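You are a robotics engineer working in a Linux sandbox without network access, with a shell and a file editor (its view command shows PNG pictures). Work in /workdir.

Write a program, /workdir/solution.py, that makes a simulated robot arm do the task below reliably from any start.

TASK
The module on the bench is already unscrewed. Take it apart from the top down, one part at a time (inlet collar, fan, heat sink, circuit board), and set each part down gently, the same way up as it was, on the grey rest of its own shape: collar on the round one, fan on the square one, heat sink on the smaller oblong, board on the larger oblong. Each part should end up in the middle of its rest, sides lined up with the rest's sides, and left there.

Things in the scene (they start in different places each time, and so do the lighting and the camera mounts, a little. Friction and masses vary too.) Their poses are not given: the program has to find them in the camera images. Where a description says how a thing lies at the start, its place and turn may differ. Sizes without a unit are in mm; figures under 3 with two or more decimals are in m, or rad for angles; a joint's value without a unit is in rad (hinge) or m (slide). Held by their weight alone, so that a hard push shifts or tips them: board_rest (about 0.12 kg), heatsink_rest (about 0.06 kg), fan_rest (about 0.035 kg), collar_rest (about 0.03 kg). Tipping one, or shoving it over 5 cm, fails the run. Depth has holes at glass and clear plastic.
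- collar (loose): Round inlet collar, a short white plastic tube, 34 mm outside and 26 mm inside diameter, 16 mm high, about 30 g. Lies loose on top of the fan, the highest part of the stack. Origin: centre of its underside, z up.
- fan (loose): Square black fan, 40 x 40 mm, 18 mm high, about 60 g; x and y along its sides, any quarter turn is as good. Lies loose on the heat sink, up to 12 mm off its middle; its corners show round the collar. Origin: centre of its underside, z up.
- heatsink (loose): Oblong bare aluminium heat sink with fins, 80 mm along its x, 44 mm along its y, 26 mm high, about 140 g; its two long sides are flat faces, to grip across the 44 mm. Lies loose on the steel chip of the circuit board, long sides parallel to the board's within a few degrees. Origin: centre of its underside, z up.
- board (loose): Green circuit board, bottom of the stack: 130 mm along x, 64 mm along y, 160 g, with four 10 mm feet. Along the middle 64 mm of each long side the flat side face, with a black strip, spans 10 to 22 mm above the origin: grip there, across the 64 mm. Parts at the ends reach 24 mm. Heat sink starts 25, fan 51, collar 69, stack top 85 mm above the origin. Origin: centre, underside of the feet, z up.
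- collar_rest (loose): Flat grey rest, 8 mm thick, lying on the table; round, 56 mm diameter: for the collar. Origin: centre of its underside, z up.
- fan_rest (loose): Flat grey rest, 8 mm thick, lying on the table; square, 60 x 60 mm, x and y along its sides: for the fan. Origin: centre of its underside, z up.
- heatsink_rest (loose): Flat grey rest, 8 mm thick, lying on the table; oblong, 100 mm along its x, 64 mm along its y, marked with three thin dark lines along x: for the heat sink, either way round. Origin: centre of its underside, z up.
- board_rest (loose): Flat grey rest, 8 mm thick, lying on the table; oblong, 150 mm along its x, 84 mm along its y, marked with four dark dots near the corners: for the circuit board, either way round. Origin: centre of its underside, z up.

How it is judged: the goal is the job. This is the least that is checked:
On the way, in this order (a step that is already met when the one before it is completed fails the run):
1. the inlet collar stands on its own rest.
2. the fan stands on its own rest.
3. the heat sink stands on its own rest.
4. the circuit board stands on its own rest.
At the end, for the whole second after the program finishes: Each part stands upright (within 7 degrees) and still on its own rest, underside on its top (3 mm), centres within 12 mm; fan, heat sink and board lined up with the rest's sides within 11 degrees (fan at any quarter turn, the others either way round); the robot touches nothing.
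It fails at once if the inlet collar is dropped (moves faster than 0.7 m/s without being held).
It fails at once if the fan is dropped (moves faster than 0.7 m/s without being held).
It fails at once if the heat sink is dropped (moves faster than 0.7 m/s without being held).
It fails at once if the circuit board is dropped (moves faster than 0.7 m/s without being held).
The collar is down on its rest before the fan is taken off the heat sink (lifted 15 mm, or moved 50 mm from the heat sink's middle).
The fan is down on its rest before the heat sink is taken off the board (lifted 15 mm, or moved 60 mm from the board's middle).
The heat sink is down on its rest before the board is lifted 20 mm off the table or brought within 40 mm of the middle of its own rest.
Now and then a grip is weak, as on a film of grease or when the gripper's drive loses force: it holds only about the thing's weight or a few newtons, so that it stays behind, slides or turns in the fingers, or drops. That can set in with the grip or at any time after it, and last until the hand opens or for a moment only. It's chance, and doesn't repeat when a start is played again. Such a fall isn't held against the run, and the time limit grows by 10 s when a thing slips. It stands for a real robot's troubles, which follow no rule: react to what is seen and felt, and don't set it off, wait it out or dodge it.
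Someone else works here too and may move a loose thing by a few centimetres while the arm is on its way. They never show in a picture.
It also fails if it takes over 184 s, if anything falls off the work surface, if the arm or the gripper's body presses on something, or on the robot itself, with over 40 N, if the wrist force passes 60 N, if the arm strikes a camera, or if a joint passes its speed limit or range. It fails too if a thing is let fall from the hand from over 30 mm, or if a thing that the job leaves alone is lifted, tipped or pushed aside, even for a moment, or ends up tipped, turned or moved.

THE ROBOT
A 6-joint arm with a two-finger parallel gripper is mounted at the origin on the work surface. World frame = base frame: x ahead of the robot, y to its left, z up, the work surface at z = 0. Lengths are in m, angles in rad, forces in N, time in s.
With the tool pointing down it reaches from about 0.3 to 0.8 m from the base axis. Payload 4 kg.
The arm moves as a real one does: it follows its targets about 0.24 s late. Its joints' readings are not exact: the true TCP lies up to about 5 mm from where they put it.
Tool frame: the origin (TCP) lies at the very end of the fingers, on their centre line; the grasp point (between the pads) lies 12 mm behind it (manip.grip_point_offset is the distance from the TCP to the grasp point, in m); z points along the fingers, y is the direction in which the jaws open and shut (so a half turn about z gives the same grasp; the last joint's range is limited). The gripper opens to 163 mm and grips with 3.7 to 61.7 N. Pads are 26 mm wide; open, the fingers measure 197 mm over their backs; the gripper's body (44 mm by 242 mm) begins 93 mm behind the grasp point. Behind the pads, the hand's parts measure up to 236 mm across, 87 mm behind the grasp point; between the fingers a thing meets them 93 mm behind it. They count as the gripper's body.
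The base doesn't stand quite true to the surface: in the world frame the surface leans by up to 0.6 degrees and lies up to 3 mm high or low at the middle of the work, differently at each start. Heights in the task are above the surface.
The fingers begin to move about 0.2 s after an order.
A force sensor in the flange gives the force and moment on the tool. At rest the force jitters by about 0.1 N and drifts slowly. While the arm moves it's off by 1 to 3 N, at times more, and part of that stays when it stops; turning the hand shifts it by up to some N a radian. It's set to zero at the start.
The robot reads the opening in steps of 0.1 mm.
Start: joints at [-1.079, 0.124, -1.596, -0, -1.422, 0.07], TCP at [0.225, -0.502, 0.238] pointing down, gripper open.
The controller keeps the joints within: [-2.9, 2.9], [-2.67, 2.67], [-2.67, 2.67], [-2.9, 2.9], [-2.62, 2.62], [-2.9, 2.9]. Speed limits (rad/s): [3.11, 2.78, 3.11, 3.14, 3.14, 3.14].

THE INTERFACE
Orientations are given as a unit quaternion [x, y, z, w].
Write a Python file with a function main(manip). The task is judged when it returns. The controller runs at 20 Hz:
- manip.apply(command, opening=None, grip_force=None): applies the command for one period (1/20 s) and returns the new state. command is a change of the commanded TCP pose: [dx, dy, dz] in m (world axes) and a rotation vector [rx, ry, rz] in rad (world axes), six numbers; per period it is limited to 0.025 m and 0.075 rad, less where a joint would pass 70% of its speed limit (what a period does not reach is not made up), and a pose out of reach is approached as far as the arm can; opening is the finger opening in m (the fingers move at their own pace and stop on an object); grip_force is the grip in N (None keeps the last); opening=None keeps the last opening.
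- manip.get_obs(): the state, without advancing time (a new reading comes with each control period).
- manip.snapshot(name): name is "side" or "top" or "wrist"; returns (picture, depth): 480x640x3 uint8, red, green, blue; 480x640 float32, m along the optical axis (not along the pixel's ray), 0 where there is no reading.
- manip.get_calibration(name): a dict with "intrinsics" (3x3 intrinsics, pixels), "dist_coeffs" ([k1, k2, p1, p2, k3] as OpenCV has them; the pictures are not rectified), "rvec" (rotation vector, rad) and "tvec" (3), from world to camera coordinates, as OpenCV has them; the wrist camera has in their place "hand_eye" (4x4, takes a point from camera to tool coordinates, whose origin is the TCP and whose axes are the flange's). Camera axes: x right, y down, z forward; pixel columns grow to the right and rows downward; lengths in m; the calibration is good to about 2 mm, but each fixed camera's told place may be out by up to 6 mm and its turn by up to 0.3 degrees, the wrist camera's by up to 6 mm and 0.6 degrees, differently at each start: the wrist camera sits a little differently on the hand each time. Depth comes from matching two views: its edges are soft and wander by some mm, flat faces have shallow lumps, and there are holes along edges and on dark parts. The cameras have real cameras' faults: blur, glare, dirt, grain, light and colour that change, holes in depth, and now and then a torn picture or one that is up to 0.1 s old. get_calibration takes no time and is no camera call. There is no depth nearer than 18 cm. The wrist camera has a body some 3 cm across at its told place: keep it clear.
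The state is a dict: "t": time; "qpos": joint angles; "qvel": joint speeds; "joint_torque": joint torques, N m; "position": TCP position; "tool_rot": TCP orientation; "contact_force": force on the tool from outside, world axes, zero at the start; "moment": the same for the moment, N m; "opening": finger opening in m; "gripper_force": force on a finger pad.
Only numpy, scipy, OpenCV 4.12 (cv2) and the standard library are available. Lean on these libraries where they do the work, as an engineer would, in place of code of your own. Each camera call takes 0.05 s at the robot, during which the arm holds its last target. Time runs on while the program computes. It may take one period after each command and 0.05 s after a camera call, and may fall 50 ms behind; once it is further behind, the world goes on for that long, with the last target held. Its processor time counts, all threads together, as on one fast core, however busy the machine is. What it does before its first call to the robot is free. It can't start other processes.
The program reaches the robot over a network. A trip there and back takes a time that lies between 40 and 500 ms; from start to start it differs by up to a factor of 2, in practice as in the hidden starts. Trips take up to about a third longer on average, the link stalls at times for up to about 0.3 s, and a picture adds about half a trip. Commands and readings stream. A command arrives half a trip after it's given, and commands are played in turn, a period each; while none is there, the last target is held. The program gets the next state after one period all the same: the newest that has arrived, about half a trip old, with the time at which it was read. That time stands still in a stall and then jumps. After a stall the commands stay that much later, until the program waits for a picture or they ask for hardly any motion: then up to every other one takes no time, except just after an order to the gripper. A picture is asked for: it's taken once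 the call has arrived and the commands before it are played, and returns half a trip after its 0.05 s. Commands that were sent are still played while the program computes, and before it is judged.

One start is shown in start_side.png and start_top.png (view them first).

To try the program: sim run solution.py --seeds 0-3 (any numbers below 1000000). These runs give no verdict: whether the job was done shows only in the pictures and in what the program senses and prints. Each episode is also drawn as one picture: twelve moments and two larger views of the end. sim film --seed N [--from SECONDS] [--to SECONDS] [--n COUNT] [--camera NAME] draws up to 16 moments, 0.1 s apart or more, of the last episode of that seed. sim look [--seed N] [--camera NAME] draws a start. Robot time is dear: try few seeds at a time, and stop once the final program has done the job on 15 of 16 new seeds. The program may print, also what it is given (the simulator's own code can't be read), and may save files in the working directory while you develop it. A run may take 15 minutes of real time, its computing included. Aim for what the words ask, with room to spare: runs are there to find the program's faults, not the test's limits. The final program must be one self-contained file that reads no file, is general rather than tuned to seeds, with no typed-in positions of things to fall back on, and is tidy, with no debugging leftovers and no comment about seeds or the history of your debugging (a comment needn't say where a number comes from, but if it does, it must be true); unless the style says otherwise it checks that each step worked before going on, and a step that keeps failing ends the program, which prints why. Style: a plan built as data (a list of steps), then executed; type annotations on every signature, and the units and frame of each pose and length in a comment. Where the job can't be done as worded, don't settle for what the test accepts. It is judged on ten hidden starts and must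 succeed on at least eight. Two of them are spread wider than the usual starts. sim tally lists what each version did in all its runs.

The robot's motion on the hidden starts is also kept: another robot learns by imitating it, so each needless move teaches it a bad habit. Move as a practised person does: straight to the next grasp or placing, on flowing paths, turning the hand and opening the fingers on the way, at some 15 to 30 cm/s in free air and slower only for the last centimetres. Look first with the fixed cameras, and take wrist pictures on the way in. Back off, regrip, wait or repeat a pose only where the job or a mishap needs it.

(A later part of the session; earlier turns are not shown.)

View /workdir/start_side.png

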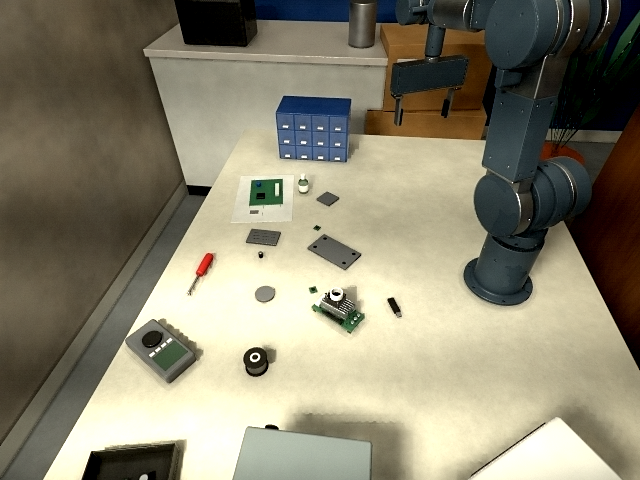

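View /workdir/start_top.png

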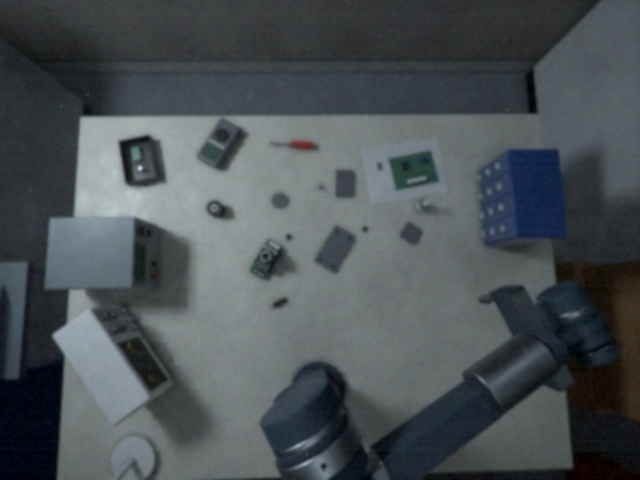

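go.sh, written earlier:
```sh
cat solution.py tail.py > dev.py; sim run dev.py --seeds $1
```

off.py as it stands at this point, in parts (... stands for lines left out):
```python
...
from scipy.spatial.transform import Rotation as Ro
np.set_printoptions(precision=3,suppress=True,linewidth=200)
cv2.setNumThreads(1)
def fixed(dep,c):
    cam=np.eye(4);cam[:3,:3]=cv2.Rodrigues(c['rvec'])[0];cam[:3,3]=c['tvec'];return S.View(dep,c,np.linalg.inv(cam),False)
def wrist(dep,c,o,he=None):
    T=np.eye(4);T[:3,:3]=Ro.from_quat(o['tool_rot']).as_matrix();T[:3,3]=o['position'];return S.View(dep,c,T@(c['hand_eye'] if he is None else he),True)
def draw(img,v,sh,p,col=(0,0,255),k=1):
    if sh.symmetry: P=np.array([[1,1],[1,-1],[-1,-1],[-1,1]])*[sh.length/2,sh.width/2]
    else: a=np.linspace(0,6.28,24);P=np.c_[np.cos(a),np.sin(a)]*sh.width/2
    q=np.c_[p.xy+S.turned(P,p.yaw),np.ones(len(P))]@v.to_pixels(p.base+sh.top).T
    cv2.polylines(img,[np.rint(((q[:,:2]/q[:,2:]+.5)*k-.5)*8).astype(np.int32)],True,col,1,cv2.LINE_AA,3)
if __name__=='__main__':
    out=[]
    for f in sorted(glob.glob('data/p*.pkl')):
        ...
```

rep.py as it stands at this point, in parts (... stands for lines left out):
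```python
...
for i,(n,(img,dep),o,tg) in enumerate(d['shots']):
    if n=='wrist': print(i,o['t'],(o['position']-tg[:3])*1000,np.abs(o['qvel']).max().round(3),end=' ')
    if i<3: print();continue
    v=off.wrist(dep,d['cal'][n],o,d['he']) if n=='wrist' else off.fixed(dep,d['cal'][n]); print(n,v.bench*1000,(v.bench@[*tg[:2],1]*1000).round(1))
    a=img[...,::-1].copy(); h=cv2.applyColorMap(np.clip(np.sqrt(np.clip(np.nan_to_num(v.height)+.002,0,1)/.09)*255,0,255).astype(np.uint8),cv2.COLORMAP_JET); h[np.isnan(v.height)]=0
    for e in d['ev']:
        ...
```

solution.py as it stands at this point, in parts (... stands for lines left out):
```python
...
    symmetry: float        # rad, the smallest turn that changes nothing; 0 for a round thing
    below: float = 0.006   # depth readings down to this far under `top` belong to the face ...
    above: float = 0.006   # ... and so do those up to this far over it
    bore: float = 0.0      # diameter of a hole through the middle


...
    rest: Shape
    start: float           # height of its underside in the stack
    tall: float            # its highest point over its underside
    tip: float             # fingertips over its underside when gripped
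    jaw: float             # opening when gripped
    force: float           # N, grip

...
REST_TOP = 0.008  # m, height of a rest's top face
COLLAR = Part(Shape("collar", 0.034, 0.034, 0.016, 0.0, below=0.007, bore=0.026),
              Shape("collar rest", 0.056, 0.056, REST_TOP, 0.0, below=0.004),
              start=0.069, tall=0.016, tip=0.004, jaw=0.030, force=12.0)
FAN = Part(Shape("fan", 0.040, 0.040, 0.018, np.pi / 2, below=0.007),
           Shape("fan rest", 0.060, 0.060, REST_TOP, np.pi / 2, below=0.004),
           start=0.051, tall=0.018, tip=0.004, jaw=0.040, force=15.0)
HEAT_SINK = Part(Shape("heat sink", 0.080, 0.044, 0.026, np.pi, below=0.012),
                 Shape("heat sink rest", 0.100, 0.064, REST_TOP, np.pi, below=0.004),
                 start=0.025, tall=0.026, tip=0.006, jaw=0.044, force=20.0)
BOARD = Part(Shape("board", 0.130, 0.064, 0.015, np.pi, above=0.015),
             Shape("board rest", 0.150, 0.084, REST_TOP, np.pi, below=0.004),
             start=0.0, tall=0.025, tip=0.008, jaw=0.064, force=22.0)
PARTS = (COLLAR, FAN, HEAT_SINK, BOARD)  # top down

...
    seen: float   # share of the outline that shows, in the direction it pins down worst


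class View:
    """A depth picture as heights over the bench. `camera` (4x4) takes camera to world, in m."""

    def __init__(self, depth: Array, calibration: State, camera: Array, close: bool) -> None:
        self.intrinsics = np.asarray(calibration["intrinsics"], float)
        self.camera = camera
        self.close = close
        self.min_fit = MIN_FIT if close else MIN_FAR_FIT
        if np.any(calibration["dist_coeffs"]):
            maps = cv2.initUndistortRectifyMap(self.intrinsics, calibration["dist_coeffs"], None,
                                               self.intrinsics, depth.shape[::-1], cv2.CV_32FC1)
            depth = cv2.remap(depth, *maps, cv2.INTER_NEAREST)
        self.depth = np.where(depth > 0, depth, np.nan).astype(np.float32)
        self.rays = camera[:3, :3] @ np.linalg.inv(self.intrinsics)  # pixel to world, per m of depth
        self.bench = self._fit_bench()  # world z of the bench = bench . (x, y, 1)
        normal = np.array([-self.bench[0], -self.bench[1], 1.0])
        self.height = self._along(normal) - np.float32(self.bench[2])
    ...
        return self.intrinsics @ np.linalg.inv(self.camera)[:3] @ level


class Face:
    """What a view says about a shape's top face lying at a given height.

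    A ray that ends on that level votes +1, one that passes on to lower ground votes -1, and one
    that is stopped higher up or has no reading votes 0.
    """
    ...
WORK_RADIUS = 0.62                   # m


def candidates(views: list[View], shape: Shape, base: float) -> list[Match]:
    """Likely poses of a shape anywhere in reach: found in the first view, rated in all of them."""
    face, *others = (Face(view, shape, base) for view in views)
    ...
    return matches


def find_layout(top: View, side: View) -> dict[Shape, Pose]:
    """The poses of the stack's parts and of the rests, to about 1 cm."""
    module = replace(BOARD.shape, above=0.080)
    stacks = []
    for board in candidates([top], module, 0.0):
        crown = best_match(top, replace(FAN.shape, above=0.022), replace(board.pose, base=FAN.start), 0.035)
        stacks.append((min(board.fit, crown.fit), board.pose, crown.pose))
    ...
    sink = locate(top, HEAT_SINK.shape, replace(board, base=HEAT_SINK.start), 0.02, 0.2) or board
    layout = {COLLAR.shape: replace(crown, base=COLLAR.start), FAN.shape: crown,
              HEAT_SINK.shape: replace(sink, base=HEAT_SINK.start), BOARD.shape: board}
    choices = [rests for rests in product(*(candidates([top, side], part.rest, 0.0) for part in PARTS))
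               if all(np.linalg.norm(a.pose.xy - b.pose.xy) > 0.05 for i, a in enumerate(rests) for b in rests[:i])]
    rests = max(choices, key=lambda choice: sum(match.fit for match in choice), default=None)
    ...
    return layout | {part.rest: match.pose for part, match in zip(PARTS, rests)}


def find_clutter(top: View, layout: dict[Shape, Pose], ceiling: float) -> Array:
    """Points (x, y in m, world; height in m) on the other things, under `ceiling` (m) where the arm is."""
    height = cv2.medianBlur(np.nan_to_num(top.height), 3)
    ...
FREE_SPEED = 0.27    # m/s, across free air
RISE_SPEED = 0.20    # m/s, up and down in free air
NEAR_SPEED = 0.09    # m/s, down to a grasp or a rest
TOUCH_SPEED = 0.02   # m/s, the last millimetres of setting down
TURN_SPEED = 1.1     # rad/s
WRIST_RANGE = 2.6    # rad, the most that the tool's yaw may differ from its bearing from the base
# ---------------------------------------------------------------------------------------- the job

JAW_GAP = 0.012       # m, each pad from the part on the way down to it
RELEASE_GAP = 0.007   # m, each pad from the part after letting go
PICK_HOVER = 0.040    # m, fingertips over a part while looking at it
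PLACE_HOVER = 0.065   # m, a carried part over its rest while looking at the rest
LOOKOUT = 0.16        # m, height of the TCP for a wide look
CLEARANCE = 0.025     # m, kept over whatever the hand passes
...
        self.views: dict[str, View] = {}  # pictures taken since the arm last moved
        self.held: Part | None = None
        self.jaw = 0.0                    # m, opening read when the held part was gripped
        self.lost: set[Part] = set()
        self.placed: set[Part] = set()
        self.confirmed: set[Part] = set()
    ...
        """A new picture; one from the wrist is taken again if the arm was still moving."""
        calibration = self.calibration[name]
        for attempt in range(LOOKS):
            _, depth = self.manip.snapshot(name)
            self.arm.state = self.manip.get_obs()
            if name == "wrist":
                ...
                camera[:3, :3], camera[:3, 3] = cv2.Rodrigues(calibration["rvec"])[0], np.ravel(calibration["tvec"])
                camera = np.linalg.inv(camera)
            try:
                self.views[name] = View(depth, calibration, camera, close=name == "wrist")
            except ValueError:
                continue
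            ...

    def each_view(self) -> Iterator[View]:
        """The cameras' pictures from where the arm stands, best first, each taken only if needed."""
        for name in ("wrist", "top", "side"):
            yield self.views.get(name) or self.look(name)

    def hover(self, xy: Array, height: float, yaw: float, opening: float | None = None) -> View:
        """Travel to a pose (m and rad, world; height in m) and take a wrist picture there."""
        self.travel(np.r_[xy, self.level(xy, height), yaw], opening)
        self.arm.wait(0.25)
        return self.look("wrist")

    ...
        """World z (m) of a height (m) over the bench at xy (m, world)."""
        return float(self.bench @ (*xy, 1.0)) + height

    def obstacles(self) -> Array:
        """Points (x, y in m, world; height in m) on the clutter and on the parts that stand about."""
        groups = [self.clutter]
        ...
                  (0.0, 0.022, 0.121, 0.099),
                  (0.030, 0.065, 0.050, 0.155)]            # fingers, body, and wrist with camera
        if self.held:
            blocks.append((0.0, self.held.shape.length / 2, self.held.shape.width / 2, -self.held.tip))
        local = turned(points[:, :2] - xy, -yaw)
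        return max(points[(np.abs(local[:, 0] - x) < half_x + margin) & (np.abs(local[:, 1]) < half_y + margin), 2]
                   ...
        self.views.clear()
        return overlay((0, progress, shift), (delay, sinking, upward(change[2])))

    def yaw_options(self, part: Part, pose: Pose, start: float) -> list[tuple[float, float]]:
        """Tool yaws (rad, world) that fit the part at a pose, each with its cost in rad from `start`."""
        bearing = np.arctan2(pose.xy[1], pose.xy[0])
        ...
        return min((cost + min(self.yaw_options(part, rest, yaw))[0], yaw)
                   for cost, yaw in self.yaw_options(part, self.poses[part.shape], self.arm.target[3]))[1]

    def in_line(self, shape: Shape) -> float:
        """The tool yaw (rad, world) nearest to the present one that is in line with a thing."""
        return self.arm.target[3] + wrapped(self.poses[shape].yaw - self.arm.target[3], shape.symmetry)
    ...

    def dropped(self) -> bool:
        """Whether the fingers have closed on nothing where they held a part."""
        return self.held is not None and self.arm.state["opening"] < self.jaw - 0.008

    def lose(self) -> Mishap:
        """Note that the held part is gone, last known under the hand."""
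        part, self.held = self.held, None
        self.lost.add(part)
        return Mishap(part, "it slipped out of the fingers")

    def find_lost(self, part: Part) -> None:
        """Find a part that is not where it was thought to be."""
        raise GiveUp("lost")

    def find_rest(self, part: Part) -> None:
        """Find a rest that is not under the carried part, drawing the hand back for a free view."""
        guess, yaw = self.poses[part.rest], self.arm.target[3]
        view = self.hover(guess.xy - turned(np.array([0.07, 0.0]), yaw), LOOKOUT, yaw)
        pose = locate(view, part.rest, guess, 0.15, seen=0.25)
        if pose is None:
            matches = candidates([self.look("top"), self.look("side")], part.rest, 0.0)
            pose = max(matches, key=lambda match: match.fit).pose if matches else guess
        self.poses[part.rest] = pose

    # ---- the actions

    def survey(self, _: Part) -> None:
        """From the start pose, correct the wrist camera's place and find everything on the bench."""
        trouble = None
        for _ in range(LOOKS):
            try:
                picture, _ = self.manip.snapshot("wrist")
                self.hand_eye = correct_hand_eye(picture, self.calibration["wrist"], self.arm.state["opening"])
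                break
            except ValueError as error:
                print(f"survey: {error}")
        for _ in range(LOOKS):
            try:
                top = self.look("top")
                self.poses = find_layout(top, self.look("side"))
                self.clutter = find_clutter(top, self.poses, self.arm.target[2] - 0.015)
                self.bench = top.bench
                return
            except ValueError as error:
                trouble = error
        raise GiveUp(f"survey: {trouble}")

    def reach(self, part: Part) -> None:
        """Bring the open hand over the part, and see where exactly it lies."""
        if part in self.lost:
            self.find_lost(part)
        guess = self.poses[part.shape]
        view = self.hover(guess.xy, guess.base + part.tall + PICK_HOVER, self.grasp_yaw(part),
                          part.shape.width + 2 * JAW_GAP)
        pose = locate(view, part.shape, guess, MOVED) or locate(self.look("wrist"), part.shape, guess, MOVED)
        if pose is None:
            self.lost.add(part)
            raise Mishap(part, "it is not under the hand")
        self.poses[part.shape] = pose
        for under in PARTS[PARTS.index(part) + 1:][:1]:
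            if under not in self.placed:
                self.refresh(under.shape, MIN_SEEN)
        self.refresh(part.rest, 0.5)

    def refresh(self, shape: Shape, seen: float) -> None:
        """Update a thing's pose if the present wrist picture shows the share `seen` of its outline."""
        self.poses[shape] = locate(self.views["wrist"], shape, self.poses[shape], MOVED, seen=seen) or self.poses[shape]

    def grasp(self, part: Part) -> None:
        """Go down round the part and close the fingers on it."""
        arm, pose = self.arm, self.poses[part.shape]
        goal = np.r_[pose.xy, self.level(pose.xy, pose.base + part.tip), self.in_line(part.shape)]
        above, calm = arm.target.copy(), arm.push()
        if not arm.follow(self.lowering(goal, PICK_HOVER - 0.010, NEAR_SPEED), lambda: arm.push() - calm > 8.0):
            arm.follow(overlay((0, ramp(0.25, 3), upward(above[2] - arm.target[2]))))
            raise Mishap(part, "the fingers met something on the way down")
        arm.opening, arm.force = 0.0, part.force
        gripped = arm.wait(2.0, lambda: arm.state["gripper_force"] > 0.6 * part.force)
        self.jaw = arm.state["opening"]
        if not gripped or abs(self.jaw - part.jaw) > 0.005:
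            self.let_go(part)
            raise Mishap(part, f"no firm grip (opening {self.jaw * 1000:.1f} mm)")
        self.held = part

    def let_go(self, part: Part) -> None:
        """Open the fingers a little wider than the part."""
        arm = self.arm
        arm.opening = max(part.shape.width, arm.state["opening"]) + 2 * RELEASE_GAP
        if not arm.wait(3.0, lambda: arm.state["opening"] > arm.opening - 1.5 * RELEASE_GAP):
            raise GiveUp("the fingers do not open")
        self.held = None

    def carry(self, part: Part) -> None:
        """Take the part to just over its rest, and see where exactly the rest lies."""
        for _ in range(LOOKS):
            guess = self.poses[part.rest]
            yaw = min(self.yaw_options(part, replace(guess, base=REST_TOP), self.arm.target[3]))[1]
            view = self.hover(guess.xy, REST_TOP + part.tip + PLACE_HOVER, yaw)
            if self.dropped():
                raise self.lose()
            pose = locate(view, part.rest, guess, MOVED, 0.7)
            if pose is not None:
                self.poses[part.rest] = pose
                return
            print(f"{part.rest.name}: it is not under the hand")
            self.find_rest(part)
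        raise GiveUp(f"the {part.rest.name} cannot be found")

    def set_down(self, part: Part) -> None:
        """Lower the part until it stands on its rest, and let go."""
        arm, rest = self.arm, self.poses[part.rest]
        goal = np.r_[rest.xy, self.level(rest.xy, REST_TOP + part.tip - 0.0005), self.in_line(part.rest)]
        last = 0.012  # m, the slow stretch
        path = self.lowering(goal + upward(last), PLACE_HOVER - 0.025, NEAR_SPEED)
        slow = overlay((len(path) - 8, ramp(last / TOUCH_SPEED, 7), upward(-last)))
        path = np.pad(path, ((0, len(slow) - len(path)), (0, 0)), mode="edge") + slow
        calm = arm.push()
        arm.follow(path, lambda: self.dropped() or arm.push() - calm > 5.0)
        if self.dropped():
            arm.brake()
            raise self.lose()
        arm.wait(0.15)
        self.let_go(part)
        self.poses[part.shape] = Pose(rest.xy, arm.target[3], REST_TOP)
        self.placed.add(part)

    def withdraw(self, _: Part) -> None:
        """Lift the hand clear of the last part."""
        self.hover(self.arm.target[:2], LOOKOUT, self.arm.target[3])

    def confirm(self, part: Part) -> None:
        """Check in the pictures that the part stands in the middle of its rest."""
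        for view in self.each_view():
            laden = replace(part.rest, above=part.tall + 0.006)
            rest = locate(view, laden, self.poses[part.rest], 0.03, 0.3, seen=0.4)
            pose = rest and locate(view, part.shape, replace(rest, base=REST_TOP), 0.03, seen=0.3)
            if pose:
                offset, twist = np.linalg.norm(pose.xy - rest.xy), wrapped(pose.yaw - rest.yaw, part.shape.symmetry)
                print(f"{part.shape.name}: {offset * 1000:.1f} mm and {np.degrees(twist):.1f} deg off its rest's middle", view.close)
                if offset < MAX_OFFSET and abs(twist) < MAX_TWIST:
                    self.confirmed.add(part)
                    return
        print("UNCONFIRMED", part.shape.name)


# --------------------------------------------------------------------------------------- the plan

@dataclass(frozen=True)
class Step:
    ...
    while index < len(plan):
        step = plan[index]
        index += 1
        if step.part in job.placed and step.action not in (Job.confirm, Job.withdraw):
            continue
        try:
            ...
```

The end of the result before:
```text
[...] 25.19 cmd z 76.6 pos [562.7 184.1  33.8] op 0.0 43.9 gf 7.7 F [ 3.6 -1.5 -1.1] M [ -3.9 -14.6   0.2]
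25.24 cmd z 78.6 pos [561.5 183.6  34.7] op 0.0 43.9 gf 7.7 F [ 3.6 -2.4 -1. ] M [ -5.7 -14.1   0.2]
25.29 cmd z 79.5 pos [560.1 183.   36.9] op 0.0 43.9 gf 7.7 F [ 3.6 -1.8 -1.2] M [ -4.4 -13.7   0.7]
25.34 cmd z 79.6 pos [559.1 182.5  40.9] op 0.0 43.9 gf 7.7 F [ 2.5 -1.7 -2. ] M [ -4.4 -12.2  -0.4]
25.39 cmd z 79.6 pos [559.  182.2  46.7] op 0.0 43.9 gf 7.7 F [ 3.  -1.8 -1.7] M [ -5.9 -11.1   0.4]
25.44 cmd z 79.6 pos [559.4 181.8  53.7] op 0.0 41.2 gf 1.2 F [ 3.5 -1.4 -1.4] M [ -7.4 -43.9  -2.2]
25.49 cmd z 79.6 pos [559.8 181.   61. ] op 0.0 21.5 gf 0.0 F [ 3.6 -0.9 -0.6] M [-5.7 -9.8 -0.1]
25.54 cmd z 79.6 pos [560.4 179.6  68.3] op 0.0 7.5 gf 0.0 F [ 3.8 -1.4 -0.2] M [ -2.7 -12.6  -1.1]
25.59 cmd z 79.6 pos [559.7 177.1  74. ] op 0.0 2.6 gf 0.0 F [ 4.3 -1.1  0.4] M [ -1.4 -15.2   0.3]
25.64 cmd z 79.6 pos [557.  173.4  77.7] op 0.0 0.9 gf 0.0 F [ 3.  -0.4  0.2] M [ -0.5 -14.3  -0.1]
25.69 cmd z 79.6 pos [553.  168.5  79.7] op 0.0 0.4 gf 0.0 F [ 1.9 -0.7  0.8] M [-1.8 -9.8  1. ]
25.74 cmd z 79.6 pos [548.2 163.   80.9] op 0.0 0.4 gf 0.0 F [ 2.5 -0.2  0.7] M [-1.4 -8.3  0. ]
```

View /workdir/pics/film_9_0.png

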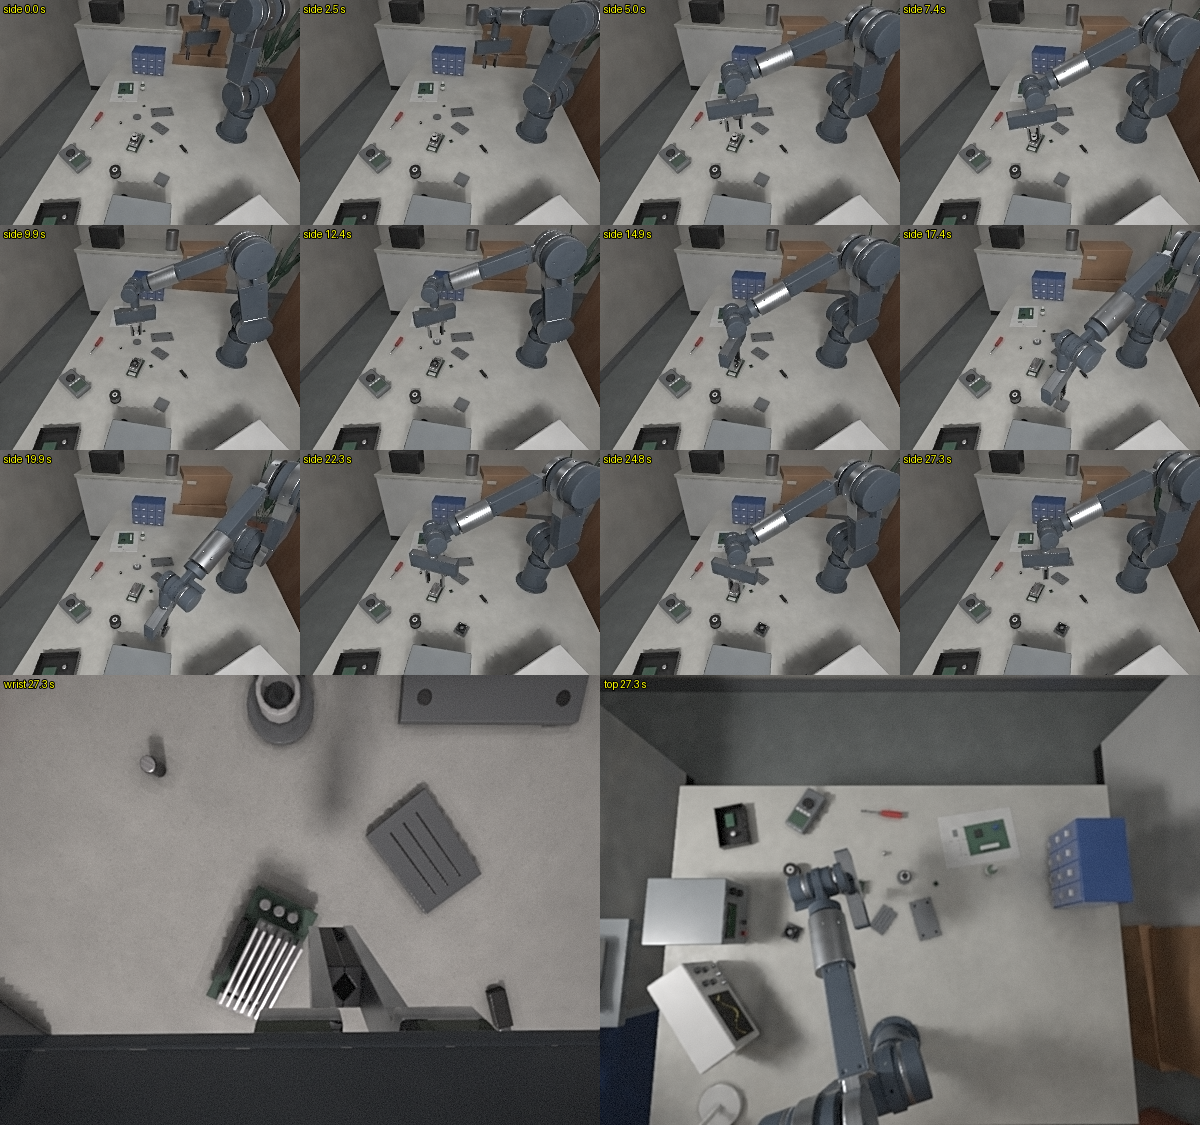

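```bash
cd /workdir; cat > ed1.py <<'E'
s=open('solution.py').read()
def R(a,b,n=1):
    global s
    assert s.count(a)>=1,a
    s=s.replace(a,b)
def between(a,b,new):
    global s
    i=s.index(a); j=s.index(b,i); s=s[:i]+new+s[j:]
R("    bore: float = 0.0      # diameter of a hole through the middle","    bore: float = 0.0      # diameter of a hole or recess in the middle of the face")
R("    tip: float             # fingertips over its underside when gripped\n    jaw: float             # opening when gripped\n","    tip: float             # fingertips over its underside when gripped\n")
R("tip=0.004, jaw=0.030, force=12.0","tip=0.004, force=12.0")
R("np.pi / 2, below=0.007),","np.pi / 2, below=0.007, bore=0.034),")
R("tip=0.004, jaw=0.040, ","tip=0.005, ")
R("tip=0.006, jaw=0.044, ","tip=0.009, ")
R("tip=0.008, jaw=0.064, ","tip=0.008, ")
between('class View:','        self.depth = np.where','''class View:
    """A picture, and its depth as heights over the bench. `camera` (4x4) takes camera to world, in m."""

    def __init__(self, picture: Array, depth: Array, calibration: State, camera: Array, close: bool) -> None:
        self.intrinsics = np.asarray(calibration["intrinsics"], float)
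        self.camera = camera
        self.close = close  # from the wrist, as against a fixed camera
        self.min_fit = MIN_FIT if close else MIN_FAR_FIT
        self.grey = cv2.cvtColor(picture, cv2.COLOR_RGB2GRAY).astype(np.float32)
        if np.any(calibration["dist_coeffs"]):
            maps = cv2.initUndistortRectifyMap(self.intrinsics, calibration["dist_coeffs"], None,
                                               self.intrinsics, depth.shape[::-1], cv2.CV_32FC1)
            depth = cv2.remap(depth, *maps, cv2.INTER_NEAREST)
            self.grey = cv2.remap(self.grey, *maps, cv2.INTER_LINEAR)
''')
R('''@ level


class Face''','''@ level

    def read(self, image: Array, xy: Array, height: float) -> Array:
        """An image's values where it shows world points xy (n, 2; m) at a height (m) over the bench."""
        cols, rows = cv2.perspectiveTransform(xy[None], self.to_pixels(height))[0].T
        return map_coordinates(image, [rows, cols], order=1, cval=np.nan)

    def surface(self) -> Array:
        """Points (x, y in m, world; height in m) on whatever stands on the bench, without speckle."""
        height = cv2.medianBlur(np.nan_to_num(self.height), 3)[::2, ::2]
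        points = np.dstack([self.points(2)[..., :2], height])
        return points[(height > 0.006) & np.isfinite(points[..., 0])]


class Face''')
between('def candidates','def find_layout','''def dark_outline(view: View, shape: Shape, pose: Pose) -> float:
    """How much of an outline is darker inside than outside in the picture, from -1 (none) to 1 (all)."""
    angles = np.linspace(0, 2 * np.pi, 72, endpoint=False)
    spokes = np.c_[np.cos(angles), np.sin(angles)]
    if shape.symmetry:
        spokes /= np.abs(spokes).max(axis=1, keepdims=True)
    half = np.array([shape.length, shape.width]) / 2
    inner, outer = (view.read(view.grey, pose.xy + turned(spokes * (half + offset), pose.yaw), pose.base + shape.top)
                    for offset in (-0.004, 0.006))
    return 2 * float(np.mean(outer > 1.08 * inner)) - 1


def candidates(view: View, shape: Shape, base: float) -> list[Match]:
    """The likeliest few poses of a shape anywhere in reach, with its underside at a height (m)."""
    face = Face(view, shape, base)
    return [face.refine(pose) for pose in face.search(WORK_CENTRE, WORK_RADIUS, yaws_of(shape), count=4)
            if 0.25 < np.linalg.norm(pose.xy) < 0.87]


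def rest_candidates(top: View, side: View, rest: Shape) -> list[Match]:
    """The likeliest poses of a rest, rated by its height and its darkness in both fixed cameras."""
    face = Face(side, rest, 0.0)
    rated = []
    for match in candidates(top, rest, 0.0):
        again = face.refine(face.search(match.pose.xy, 0.02, np.array([match.pose.yaw]))[0])
        rating = np.mean([(m.fit * min(1.0, m.seen / 0.5), dark_outline(view, rest, m.pose))
                          for view, m in ((top, match), (side, again))])
        rated.append(replace(match, fit=float(rating)))
    return rated


''')
R("candidates([top], module, 0.0)","candidates(top, module, 0.0)")
R("product(*(candidates([top, side], part.rest, 0.0) for part in PARTS))","product(*(rest_candidates(top, side, part.rest) for part in PARTS))")
between('def find_clutter','# ------','''def apart_from(points: Array, shape: Shape, pose: Pose, margin: float) -> Array:
    """Those of the points (x, y in m, world; height) that lie over `margin` (m) outside a thing's outline."""
    return points[outside_by(shape, turned(points[:, :2] - pose.xy, -pose.yaw)) > margin]


def find_clutter(top: View, layout: dict[Shape, Pose], hand: Array) -> Array:
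    """Points (x, y in m, world; height in m) on the other things. `hand`: the raised TCP (m, world)."""
    points = top.surface()
    reach = np.hypot(points[:, 0], points[:, 1])
    on_arm = (points[:, 2] > hand[2] - 0.015) | (reach < 0.2) | (np.linalg.norm(points[:, :2] - hand[:2], axis=1) < 0.12)
    points = points[~on_arm & (points[:, 2] > 0.010) & (reach < 0.95) & (points[:, 0] > 0)]
    for shape, pose in layout.items():
        points = apart_from(points, shape, pose, 0.012 if shape == BOARD.shape else 0.003)
    return points


def find_fallen(view: View, part: Part, near: Array, radius: float) -> Pose | None:
    """An upright part within `radius` (m) of `near` (m, world), on the bench or on top of something."""
    matches = [best_match(view, part.shape, Pose(near, 0.0, base), radius)
               for base in np.arange(0.0, max(part.start, REST_TOP) + 0.004, 0.004)]
    best = max(matches, key=lambda match: match.fit * (match.seen > 0.15))
    return best.pose if best.fit > view.min_fit and best.seen > 0.15 else None


def measured_base(view: View, shape: Shape, pose: Pose) -> float:
    """The height (m) of a thing's underside, from the depth readings on its top face."""
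    grid = lattice(shape.length / 2, shape.width / 2, CELL / 2)
    grid = grid[(outside_by(shape, grid) < 0) & (np.linalg.norm(grid, axis=-1) > shape.bore / 2)]
    top = pose.base + shape.top
    heights = view.read(view.height, pose.xy + turned(grid, pose.yaw), top)
    heights = heights[np.abs(heights - top) < 0.008]
    share = 25 if shape == BOARD.shape else 80  # the board's face is its lowest level, the others' their highest
    return max(0.0, float(np.percentile(heights, share)) - shape.top) if len(heights) > 30 else pose.base


''')
R("TOUCH_SPEED = 0.02   # m/s, the last millimetres of setting down","TOUCH_SPEED = 0.016  # m/s, the last stretch of setting down\nFEEL_SPEED = 0.003   # m/s, on from there if no touch is felt")
R("RELEASE_GAP = 0.007","RELEASE_GAP = 0.008")
R("PLACE_HOVER = 0.065   # m, a carried part over its rest while looking at the rest","PLACE_HOVER = 0.055   # m, a carried part over its rest while looking at the rest\nPLACE_BACK = 0.020    # m, along tool -x meanwhile, so that the rest shows in front of the part")
R("        self.lost: set","        self.tip = 0.0                    # m, fingertips over the held part's underside\n        self.lost: set")
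R("            _, depth = self.manip.snapshot(name)","            picture, depth = self.manip.snapshot(name)")
R("View(depth, calibration","View(picture, depth, calibration")
R('("wrist", "top", "side"):\n            yield','("wrist", "side", "top"):\n            yield')
R("self.arm.wait(0.25)","self.arm.wait(0.3)")
R("-self.held.tip))","-self.tip))")
R("self.arm.target[2] - 0.015)","self.arm.target[:3])")
between("    def yaw_options","    def in_line",'''    def yaw_options(self, part: Part, pose: Pose, start: float, points: Array) -> list[tuple[float, float]]:
        """(cost, tool yaw in rad, world) for holding the part at a pose: little turning, and clear of the points."""
        bearing = np.arctan2(pose.xy[1], pose.xy[0])
        yaws = (pose.yaw if part.shape.symmetry else start) + np.arange(-24, 25) * (part.shape.symmetry or np.pi / 8)
        points = points[np.linalg.norm(points[:, :2] - pose.xy, axis=1) < 0.16]
        options = []
        for yaw in yaws[np.abs(yaws - bearing) < WRIST_RANGE]:
            overlap = self.floor(points, pose.xy, yaw, part.shape.width + 2 * JAW_GAP, 0.006) - pose.base - part.tip
            options.append((abs(yaw - start) + 0.3 * abs(yaw - bearing) + 500.0 * max(overlap, 0.0), yaw))
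        return options

    def grasp_yaw(self, part: Part, points: Array) -> float:
        """The tool yaw (rad, world) for gripping a part among the points, with least turning up to its rest."""
        rest = replace(self.poses[part.rest], base=REST_TOP)
        return min((cost + min(self.yaw_options(part, rest, yaw, self.clutter))[0], yaw)
                   for cost, yaw in self.yaw_options(part, self.poses[part.shape], self.arm.target[3], points))[1]

''')
R("self.jaw - 0.008","self.jaw - 0.003")
between("    def lose","    # ---- the actions",'''    def lose(self) -> Mishap:
        """Note that the held part is gone: left behind, or fallen somewhere under the hand."""
        part, self.held = self.held, None
        under_hand = self.arm.state["position"][:2]
        if np.linalg.norm(under_hand - self.poses[part.shape].xy) > 0.03:
            self.poses[part.shape] = Pose(under_hand.copy())
            self.lost.add(part)
        return Mishap(part, "it slipped out of the fingers")

    def find_lost(self, part: Part) -> None:
        """Find a part that is not where it was, from above its last known place and then from further off."""
        near, yaw = self.poses[part.shape].xy, self.arm.target[3]
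        pose = None
        for back, height in ((0.03, LOOKOUT), (0.12, LOOKOUT + 0.06)):
            xy = near - turned(np.array([back, 0.0]), yaw)
            xy *= np.clip(np.linalg.norm(xy), 0.33, 0.75) / np.linalg.norm(xy)
            view = self.hover(xy, height, yaw, 0.16)
            pose = find_fallen(view, part, near, 0.09) or find_fallen(view, part, near, 0.35)
            if pose:
                break
        if pose is None:
            raise GiveUp(f"the {part.shape.name} is nowhere to be seen standing upright")
        self.poses[part.shape] = pose
        self.lost.discard(part)

    def find_rest(self, part: Part, attempt: int) -> None:
        """Find a rest that does not show under the carried part: from the side, or with the hand drawn back."""
        guess, yaw = self.poses[part.rest], self.arm.target[3]
        pose = locate(self.look("side"), part.rest, guess, MOVED, seen=0.35) if attempt == 0 else None
        if pose is None:
            view = self.hover(guess.xy - turned(np.array([0.08, 0.0]), yaw), LOOKOUT, yaw)
            pose = locate(view, part.rest, guess, 0.15, seen=0.2)
        if pose is None:
            matches = rest_candidates(self.look("top"), self.look("side"), part.rest)
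            pose = max(matches, key=lambda match: match.fit).pose if matches else guess
        self.poses[part.rest] = pose

    def seated(self, view: View, part: Part) -> bool | None:
        """Whether the part stands in line in the middle of its rest; None if the view cannot tell."""
        laden = replace(part.rest, above=part.tall + 0.006)
        rest = locate(view, laden, self.poses[part.rest], MOVED if view.close else 0.03, 0.4, seen=0.3)
        if rest is None:
            return None
        pose = locate(view, part.shape, replace(rest, base=REST_TOP), 0.03, seen=0.2)
        if pose is None:
            return None
        offset, twist = np.linalg.norm(pose.xy - rest.xy), wrapped(pose.yaw - rest.yaw, part.shape.symmetry)
        print(f"{part.shape.name}: seen {offset * 1000:.1f} mm and {np.degrees(twist):.1f} deg off its rest's middle")
        if view.close:
            self.poses[part.rest], self.poses[part.shape] = rest, pose
        return bool(offset < MAX_OFFSET and abs(twist) < MAX_TWIST)

''')
between("    def reach(","    def let_go",'''    def reach(self, part: Part) -> None:
        """Bring the open hand over the part, and see where exactly it lies."""
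        if part in self.lost:
            self.find_lost(part)
        guess = self.poses[part.shape]
        yaw = self.grasp_yaw(part, apart_from(self.obstacles(), part.shape, guess, 0.015))
        view = self.hover(guess.xy, guess.base + part.tall + PICK_HOVER, yaw, part.shape.width + 2 * JAW_GAP)
        pose = locate(view, part.shape, guess, MOVED) or find_fallen(self.look("wrist"), part, guess.xy, 0.09)
        if pose is None:
            self.lost.add(part)
            raise Mishap(part, "it is not under the hand")
        view = self.views["wrist"]
        base = measured_base(view, part.shape, pose)
        self.poses[part.shape] = pose if abs(base - pose.base) < 0.002 else replace(pose, base=base)
        if np.linalg.norm(pose.xy - self.poses[part.rest].xy) < 0.03 and self.seated(view, part):
            self.placed.add(part)
            self.confirmed.add(part)
            return
        for under in PARTS[PARTS.index(part) + 1:][:1]:
            if under not in self.placed:
                self.refresh(under.shape, MIN_SEEN)
        self.refresh(part.rest, 0.3)

    def refresh(self, shape: Shape, seen: float) -> None:
        """Update a thing's pose if the present wrist picture shows the share `seen` of its outline."""
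        known = self.poses[shape]
        self.poses[shape] = locate(self.views["wrist"], shape, known, MOVED, seen=seen) or known

    def grasp(self, part: Part) -> None:
        """Go down round the part, no deeper than its surroundings allow, and close the fingers on it."""
        arm, pose = self.arm, self.poses[part.shape]
        points = apart_from(np.vstack([self.views["wrist"].surface(), self.clutter]), part.shape, pose, 0.007)
        points = points[points[:, 2] < self.height() + 0.1]
        yaw = self.grasp_yaw(part, points)
        for gap in (JAW_GAP, JAW_GAP / 2):
            opening = part.shape.width + 2 * gap
            height = max(pose.base + part.tip, self.floor(points, pose.xy, yaw, opening, 0.001) + 0.002)
            if height < pose.base + part.tip + 0.003:
                break
        if height > pose.base + part.tall - 0.006:
            raise Mishap(part, "there is no room for the fingers beside it")
        arm.opening = opening
        above, calm = arm.target[2], arm.push()
        path = self.lowering(np.r_[pose.xy, self.level(pose.xy, height), yaw], PICK_HOVER - 0.010, NEAR_SPEED)
        if not arm.follow(path, lambda: arm.push() - calm > 8.0):
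            arm.back_up(above - arm.target[2])
            raise Mishap(part, "the fingers met something on the way down")
        arm.wait(0.1)
        arm.opening, arm.force = 0.0, part.force
        gripped = arm.wait(1.5, lambda: arm.state["gripper_force"] > 0.6 * part.force)
        self.jaw, self.tip = arm.state["opening"], self.height() - pose.base
        if not gripped or abs(self.jaw - part.shape.width) > 0.005:
            self.let_go(part)
            raise Mishap(part, f"no firm grip (opening {self.jaw * 1000:.1f} mm)")
        self.held = part

''')
R('''    def obstacles(''','''    def height(self) -> float:
        """The TCP's measured height (m) over the bench."""
        position = self.arm.state["position"]
        return float(position[2]) - self.level(position[:2], 0.0)

    def obstacles(''')
R('''    def wait(''','''    def back_up(self, distance: float) -> None:
        """Go straight up by `distance` (m) at once."""
        self.follow(overlay((0, ramp(distance / RISE_SPEED, 3), upward(distance))))

    def wait(''')
between("    def carry(","    def withdraw",'''    def carry(self, part: Part) -> None:
        """Take the part to just over its rest, and see where exactly the rest lies."""
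        for attempt in range(LOOKS + 1):
            guess = self.poses[part.rest]
            yaw = min(self.yaw_options(part, replace(guess, base=REST_TOP), self.arm.target[3], self.clutter))[1]
            xy = guess.xy - turned(np.array([PLACE_BACK, 0.0]), yaw)
            view = self.hover(xy, REST_TOP + self.tip + PLACE_HOVER, yaw)
            if self.dropped():
                raise self.lose()
            pose = locate(view, part.rest, guess, MOVED, 0.7)
            if pose is not None:
                self.poses[part.rest] = pose
                return
            print(f"{self.arm.state['t']:.1f} s, {part.rest.name}: it does not show under the hand")
            self.find_rest(part, attempt)
        raise GiveUp(f"the {part.rest.name} cannot be found")

    def set_down(self, part: Part) -> None:
        """Lower the part until the rest is felt to bear it, and let go."""
        arm, rest = self.arm, self.poses[part.rest]
        goal = np.r_[rest.xy, self.level(rest.xy, REST_TOP + self.tip - 0.001), self.in_line(part.rest)]
        last = part.tall - self.tip + 0.002  # m: slow from where empty fingers would meet the part's top
        path = self.lowering(goal + upward(last), PLACE_HOVER - last - 0.004, NEAR_SPEED)
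        slow = overlay((len(path) - 7, ramp(last / TOUCH_SPEED, 5), upward(-last)))
        path = np.pad(path, ((0, len(slow) - len(path)), (0, 0)), mode="edge") + slow
        calm = arm.push()

        def felt(force: float) -> Callable[[], bool]:
            return lambda: self.dropped() or arm.push() - calm > force

        if arm.follow(path, felt(4.0)) and not arm.wait(0.7, felt(1.5)):
            arm.follow(overlay((0, ramp(0.005 / FEEL_SPEED, 3), upward(-0.005))), felt(1.5))
        if self.dropped():
            arm.back_up(0.03)
            raise self.lose()
        overshoot = arm.state["position"][2] - arm.target[2] - 0.0015  # m, ordered past the point of touch
        if overshoot > 0.002:
            arm.back_up(overshoot)
        self.let_go(part)
        self.poses[part.shape] = Pose(rest.xy, arm.target[3], REST_TOP)
        self.placed.add(part)
        self.confirmed.discard(part)

''')
between("    def confirm(","# -------",'''    def confirm(self, part: Part) -> None:
        """Check in the pictures that the part stands in the middle of its rest."""
        doubt = None if part in self.confirmed else "no camera shows it on its rest"
        for view in self.each_view():
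            verdict = self.seated(view, part)
            if verdict:
                self.confirmed.add(part)
                return
            if verdict is not None:
                doubt = "it is off the middle of its rest"
                if view.close:
                    break
        if doubt:
            raise Mishap(part, doubt)


''')
R("        if step.part in job.placed and step.action not in (Job.confirm, Job.withdraw):","        if step.part in job.placed and step.action not in (Job.confirm, Job.withdraw):")
open('solution.py','w').write(s)
o=open('off.py').read()
o=o.replace("def fixed(dep,c):","def fixed(im,c):").replace("S.View(dep,c,np","S.View(*im,c,np").replace("def wrist(dep,","def wrist(im,").replace("S.View(dep,c,T","S.View(*im,c,T")
o=o[:o.index("if __name__")]+'''def starts():
    for f in sorted(glob.glob('data/p*.pkl')):
        d=pickle.load(open(f,'rb')); yield f,[fixed(*d[n]) for n in('top','side')]
    for f in sorted(glob.glob('rec/*.pkl')):
        d=pickle.load(open(f,'rb')); yield f,[fixed(next(s[1] for s in d['shots'] if s[0]==n),d['cal'][n]) for n in('top','side')]
if __name__=='__main__':
    for f,(top,side) in starts():
        L=S.find_layout(top,side); C=S.find_clutter(top,L,np.array([.225,-.501,.238])); r=[]
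        for p in S.PARTS:
            M=S.rest_candidates(top,side,p.rest); own=[np.linalg.norm(m.pose.xy-L[p.rest].xy)<1e-6 for m in M]
            r.append('%.2f/%.2f'%(M[own.index(True)].fit,max([m.fit for m,o in zip(M,own) if not o],default=-1)))
        T=C[(C[:,2]>.11)&(C[:,1]>0)&(C[:,0]>.3)]
        print(f[-10:],r,'psu y %.3f'%T[:,1].min(),[L[s].xy.round(2).tolist() for s in [S.BOARD.shape]+[p.rest for p in S.PARTS]], ((C[:,0]<.4)&(C[:,1]<-.2)).sum())
'''
open('off.py','w').write(o)
r=open('rep.py').read().replace("off.wrist(dep,","off.wrist((img,dep),").replace("off.fixed(dep,","off.fixed((img,dep),");open('rep.py','w').write(r)
E
python3 ed1.py; python3 off.py && bash go.sh 0-3
```

```text
888141.pkl ['0.85/0.17', '0.81/0.73', '0.66/0.37', '0.71/0.35'] psu y 0.538 [[0.57, 0.18], [0.6, -0.03], [0.4, 0.38], [0.45, 0.04], [0.45, -0.11]] 6
957846.pkl ['0.86/0.28', '0.72/0.63', '0.84/0.43', '0.85/0.43'] psu y 0.536 [[0.41, -0.19], [0.42, 0.3], [0.64, 0.16], [0.67, -0.03], [0.42, 0.08]] 8
813715.pkl ['0.72/0.26', '0.89/0.58', '0.78/0.40', '0.79/0.42'] psu y 0.545 [[0.46, 0.1], [0.56, 0.23], [0.48, 0.33], [0.51, -0.09], [0.54, -0.27]] 10
373131.pkl ['0.88/0.36', '0.78/0.70', '0.84/0.45', '0.86/0.41'] psu y 0.534 [[0.51, 0.23], [0.45, 0.02], [0.7, -0.05], [0.39, -0.34], [0.68, 0.14]] 16
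319292.pkl ['0.77/0.23', '0.85/0.51', '0.80/0.37', '0.92/0.40'] psu y 0.535 [[0.65, -0.13], [0.52, -0.25], [0.59, 0.22], [0.51, 0.01], [0.41, 0.35]] 13
980185.pkl ['0.85/0.40', '0.93/0.73', '0.82/0.39', '0.91/0.41'] psu y 0.534 [[0.57, 0.34], [0.67, -0.03], [0.56, 0.1], [0.44, -0.28], [0.66, 0.17]] 9
584523.pkl ['0.68/0.18', '0.80/0.54', '0.78/0.36', '0.72/0.35'] psu y 0.538 [[0.57, 0.18], [0.6, -0.03], [0.4, 0.38], [0.45, 0.04], [0.45, -0.11]] 6
seed 0: ran (32.56 s, 0.64 s of it while the program computed)
  peaks (forces smoothed over 0.04 s; joint_speed as a share of its limit): {'wrist_N': 15.14, 'joint_speed': 0.34}
  printed:
    /workdir/rec/r21833229836962.pkl
    collar: seen 1.6 mm and 0.0 deg off its rest's middle
    fan: seen 0.6 mm and 0.1 deg off its rest's middle
    26.2 s, heat sink: there is no room for the fingers beside it
    fan: seen 0.6 mm and -0.4 deg off its rest's middle
    27.5 s, heat sink: there is no room for the fingers beside it
    fan: seen 0.6 mm and -0.9 deg off its rest's middle
    28.7 s, heat sink: there is no room for the fingers beside it
    fan: seen 0.6 mm and -0.4 deg off its rest's middle
    29.9 s, heat sink: there is no room for the fingers beside it
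    fan: seen 0.7 mm and -0.3 deg off its rest's middle
    31.1 s, heat sink: there is no room for the fingers beside it
    stopped: 5 tries failed, the last with heat sink: there is no room for the fingers beside it
seed 1: ran (43.33 s, 0.51 s of it while the program computed)
  peaks (forces smoothed over 0.04 s; joint_speed as a share of its limit): {'wrist_N': 18.19, 'joint_speed': 0.34}
  printed:
    /workdir/rec/r21833269358139.pkl
    collar: seen 1.1 mm and 0.0 deg off its rest's middle
    fan: seen 6.3 mm and -0.6 deg off its rest's middle
    25.5 s, heat sink: there is no room for the fingers beside it
    fan: seen 5.8 mm and -3.3 deg off its rest's middle
    26.9 s, heat sink: there is no room for the fingers beside it
    fan: seen 5.1 mm and -0.1 deg off its rest's middle
    28.4 s, heat sink: there is no room for the fingers beside it
    fan: seen 5.3 mm and -0.6 deg off its rest's middle
    29.8 s, heat sink: there is no room for the fingers beside it
    fan: seen 6.2 mm and 1.6 deg off its rest's middle
    41.9 s, heat sink: no camera shows it on its rest
    stopped: 5 tries failed, the last with heat sink: no camera shows it on its rest
seed 2: stopped at 60.91 s: the program stopped with an error, or used up its computing time (60.91 s, 0.37 s of it while the program computed)
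  peaks (forces smoothed over 0.04 s; joint_speed as a share of its limit): {'wrist_N': 7.72, 'joint_speed': 0.34}; upsets: ['collar_rest was moved 19 mm at 3.7 s']
  printed:
    Traceback (most recent call last):
      File "/workdir/dev.py", line 965, in main
        finally: _p.dump(dict(log=_R.log,shots=_R.shots,ev=_R.ev,cal=_R.cal,he=_R.job.hand_eye),open(name,'wb'))
                 ~~~~~~~^^^^^^^^^^^^^^^^^^^^^^^^^^^^^^^^^^^^^^^^^^^^^^^^^^^^^^^^^^^^^^^^^^^^^^^^^^^^^^^^^^^^^^^^
    OSError: [Errno 27] File too large
    /workdir/rec/r21833267799379.pkl
    16.0 s, collar: no camera shows it on its rest
    collar: seen 3.5 mm and 0.0 deg off its rest's middle
    fan: seen 0.5 mm and -1.2 deg off its rest's middle
    31.7 s, heat sink: there is no room for the fingers beside it
    fan: seen 5.4 mm and -12.8 deg off its rest's middle
    fan: seen 3.2 mm and -8.8 deg off its rest's middle
    33.5 s, fan: it is off the middle of its rest
    fan: seen 2.9 mm and -0.9 deg off its rest's middle
    fan: seen 18.0 mm and -3.6 deg off its rest's middle
    fan: seen 5.3 mm and -28.7 deg off its rest's middle
    39.5 s, fan: it is off the middle of its rest
    fan: seen 2.8 mm and -0.8 deg off its rest's middle
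    fan: seen 4.3 mm and -10.1 deg off its rest's middle
    45.5 s, fan: it is off the middle of its rest
    fan: seen 2.8 mm and -0.8 deg off its rest's middle
    fan: seen 3.0 mm and -0.0 deg off its rest's middle
    51.2 s, heat sink: there is no room for the fingers beside it
    fan: seen 1.9 mm and -8.5 deg off its rest's middle
    53.0 s, fan: it is off the middle of its rest
    fan: seen 2.7 mm and -0.5 deg off its rest's middle
    fan: seen 2.1 mm and -12.7 deg off its rest's middle
    fan: seen 3.2 mm and -6.9 deg off its rest's middle
    59.0 s, heat sink: there is no room for the fingers beside it
    fan: seen 2.3 mm and -8.3 deg off its rest's middle
    fan: seen 2.6 mm and -8.1 deg off its rest's middle
    60.8 s, fan: it is off the middle of its rest
    stopped: 5 tries failed, the last with fan: it is off the middle of its rest
seed 3: stopped at 40.73 s: the program stopped with an error, or used up its computing time (40.73 s, 0.38 s of it while the program computed)
  peaks (forces smoothed over 0.04 s; joint_speed as a share of its limit): {'wrist_N': 16.31, 'joint_speed': 0.43}; upsets: ['collar_rest was moved 25 mm at 7.6 s']
  printed:
    Traceback (most recent call last):
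      File "/workdir/dev.py", line 964, in main
        try: _main(_R)
             ~~~~~^^^^
      File "/workdir/dev.py", line 933, in main
        execute(build_plan(), Job(manip))
        ~~~~~~~^^^^^^^^^^^^^^^^^^^^^^^^^^
      File "/workdir/dev.py", line 919, in execute
        step.action(job, step.part)
        ~~~~~~~~~~~^^^^^^^^^^^^^^^^
      File "/workdir/dev.py", line 958, in g
        _R.ev.append(('step',_R.get_obs()['t'],len(_R.log),n,part.shape.name)); return f(self,part)
                                                                                       ~^^^^^^^^^^^
      File "/workdir/dev.py", line 840, in carry
        self.find_rest(part, attempt)
        ~~~~~~~~~~~~~~^^^^^^^^^^^^^^^
    TypeError: _w.<locals>.g() takes 2 positional arguments but 3 were given
    /workdir/rec/r21833236899311.pkl
    16.9 s, collar: no camera shows it on its rest
    collar: seen 2.0 mm and 0.0 deg off its rest's middle
    fan: seen 4.2 mm and 2.6 deg off its rest's middle
    40.6 s, heat sink rest: it does not show under the hand
seed 0 drawn, picture: /workdir/pics/film_13_0.png
seed 1 drawn, picture: /workdir/pics/film_13_1.png
seed 2 drawn, picture: /workdir/pics/film_13_2.png
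seed 3 drawn, picture: /workdir/pics/film_13_3.png
4 run
```

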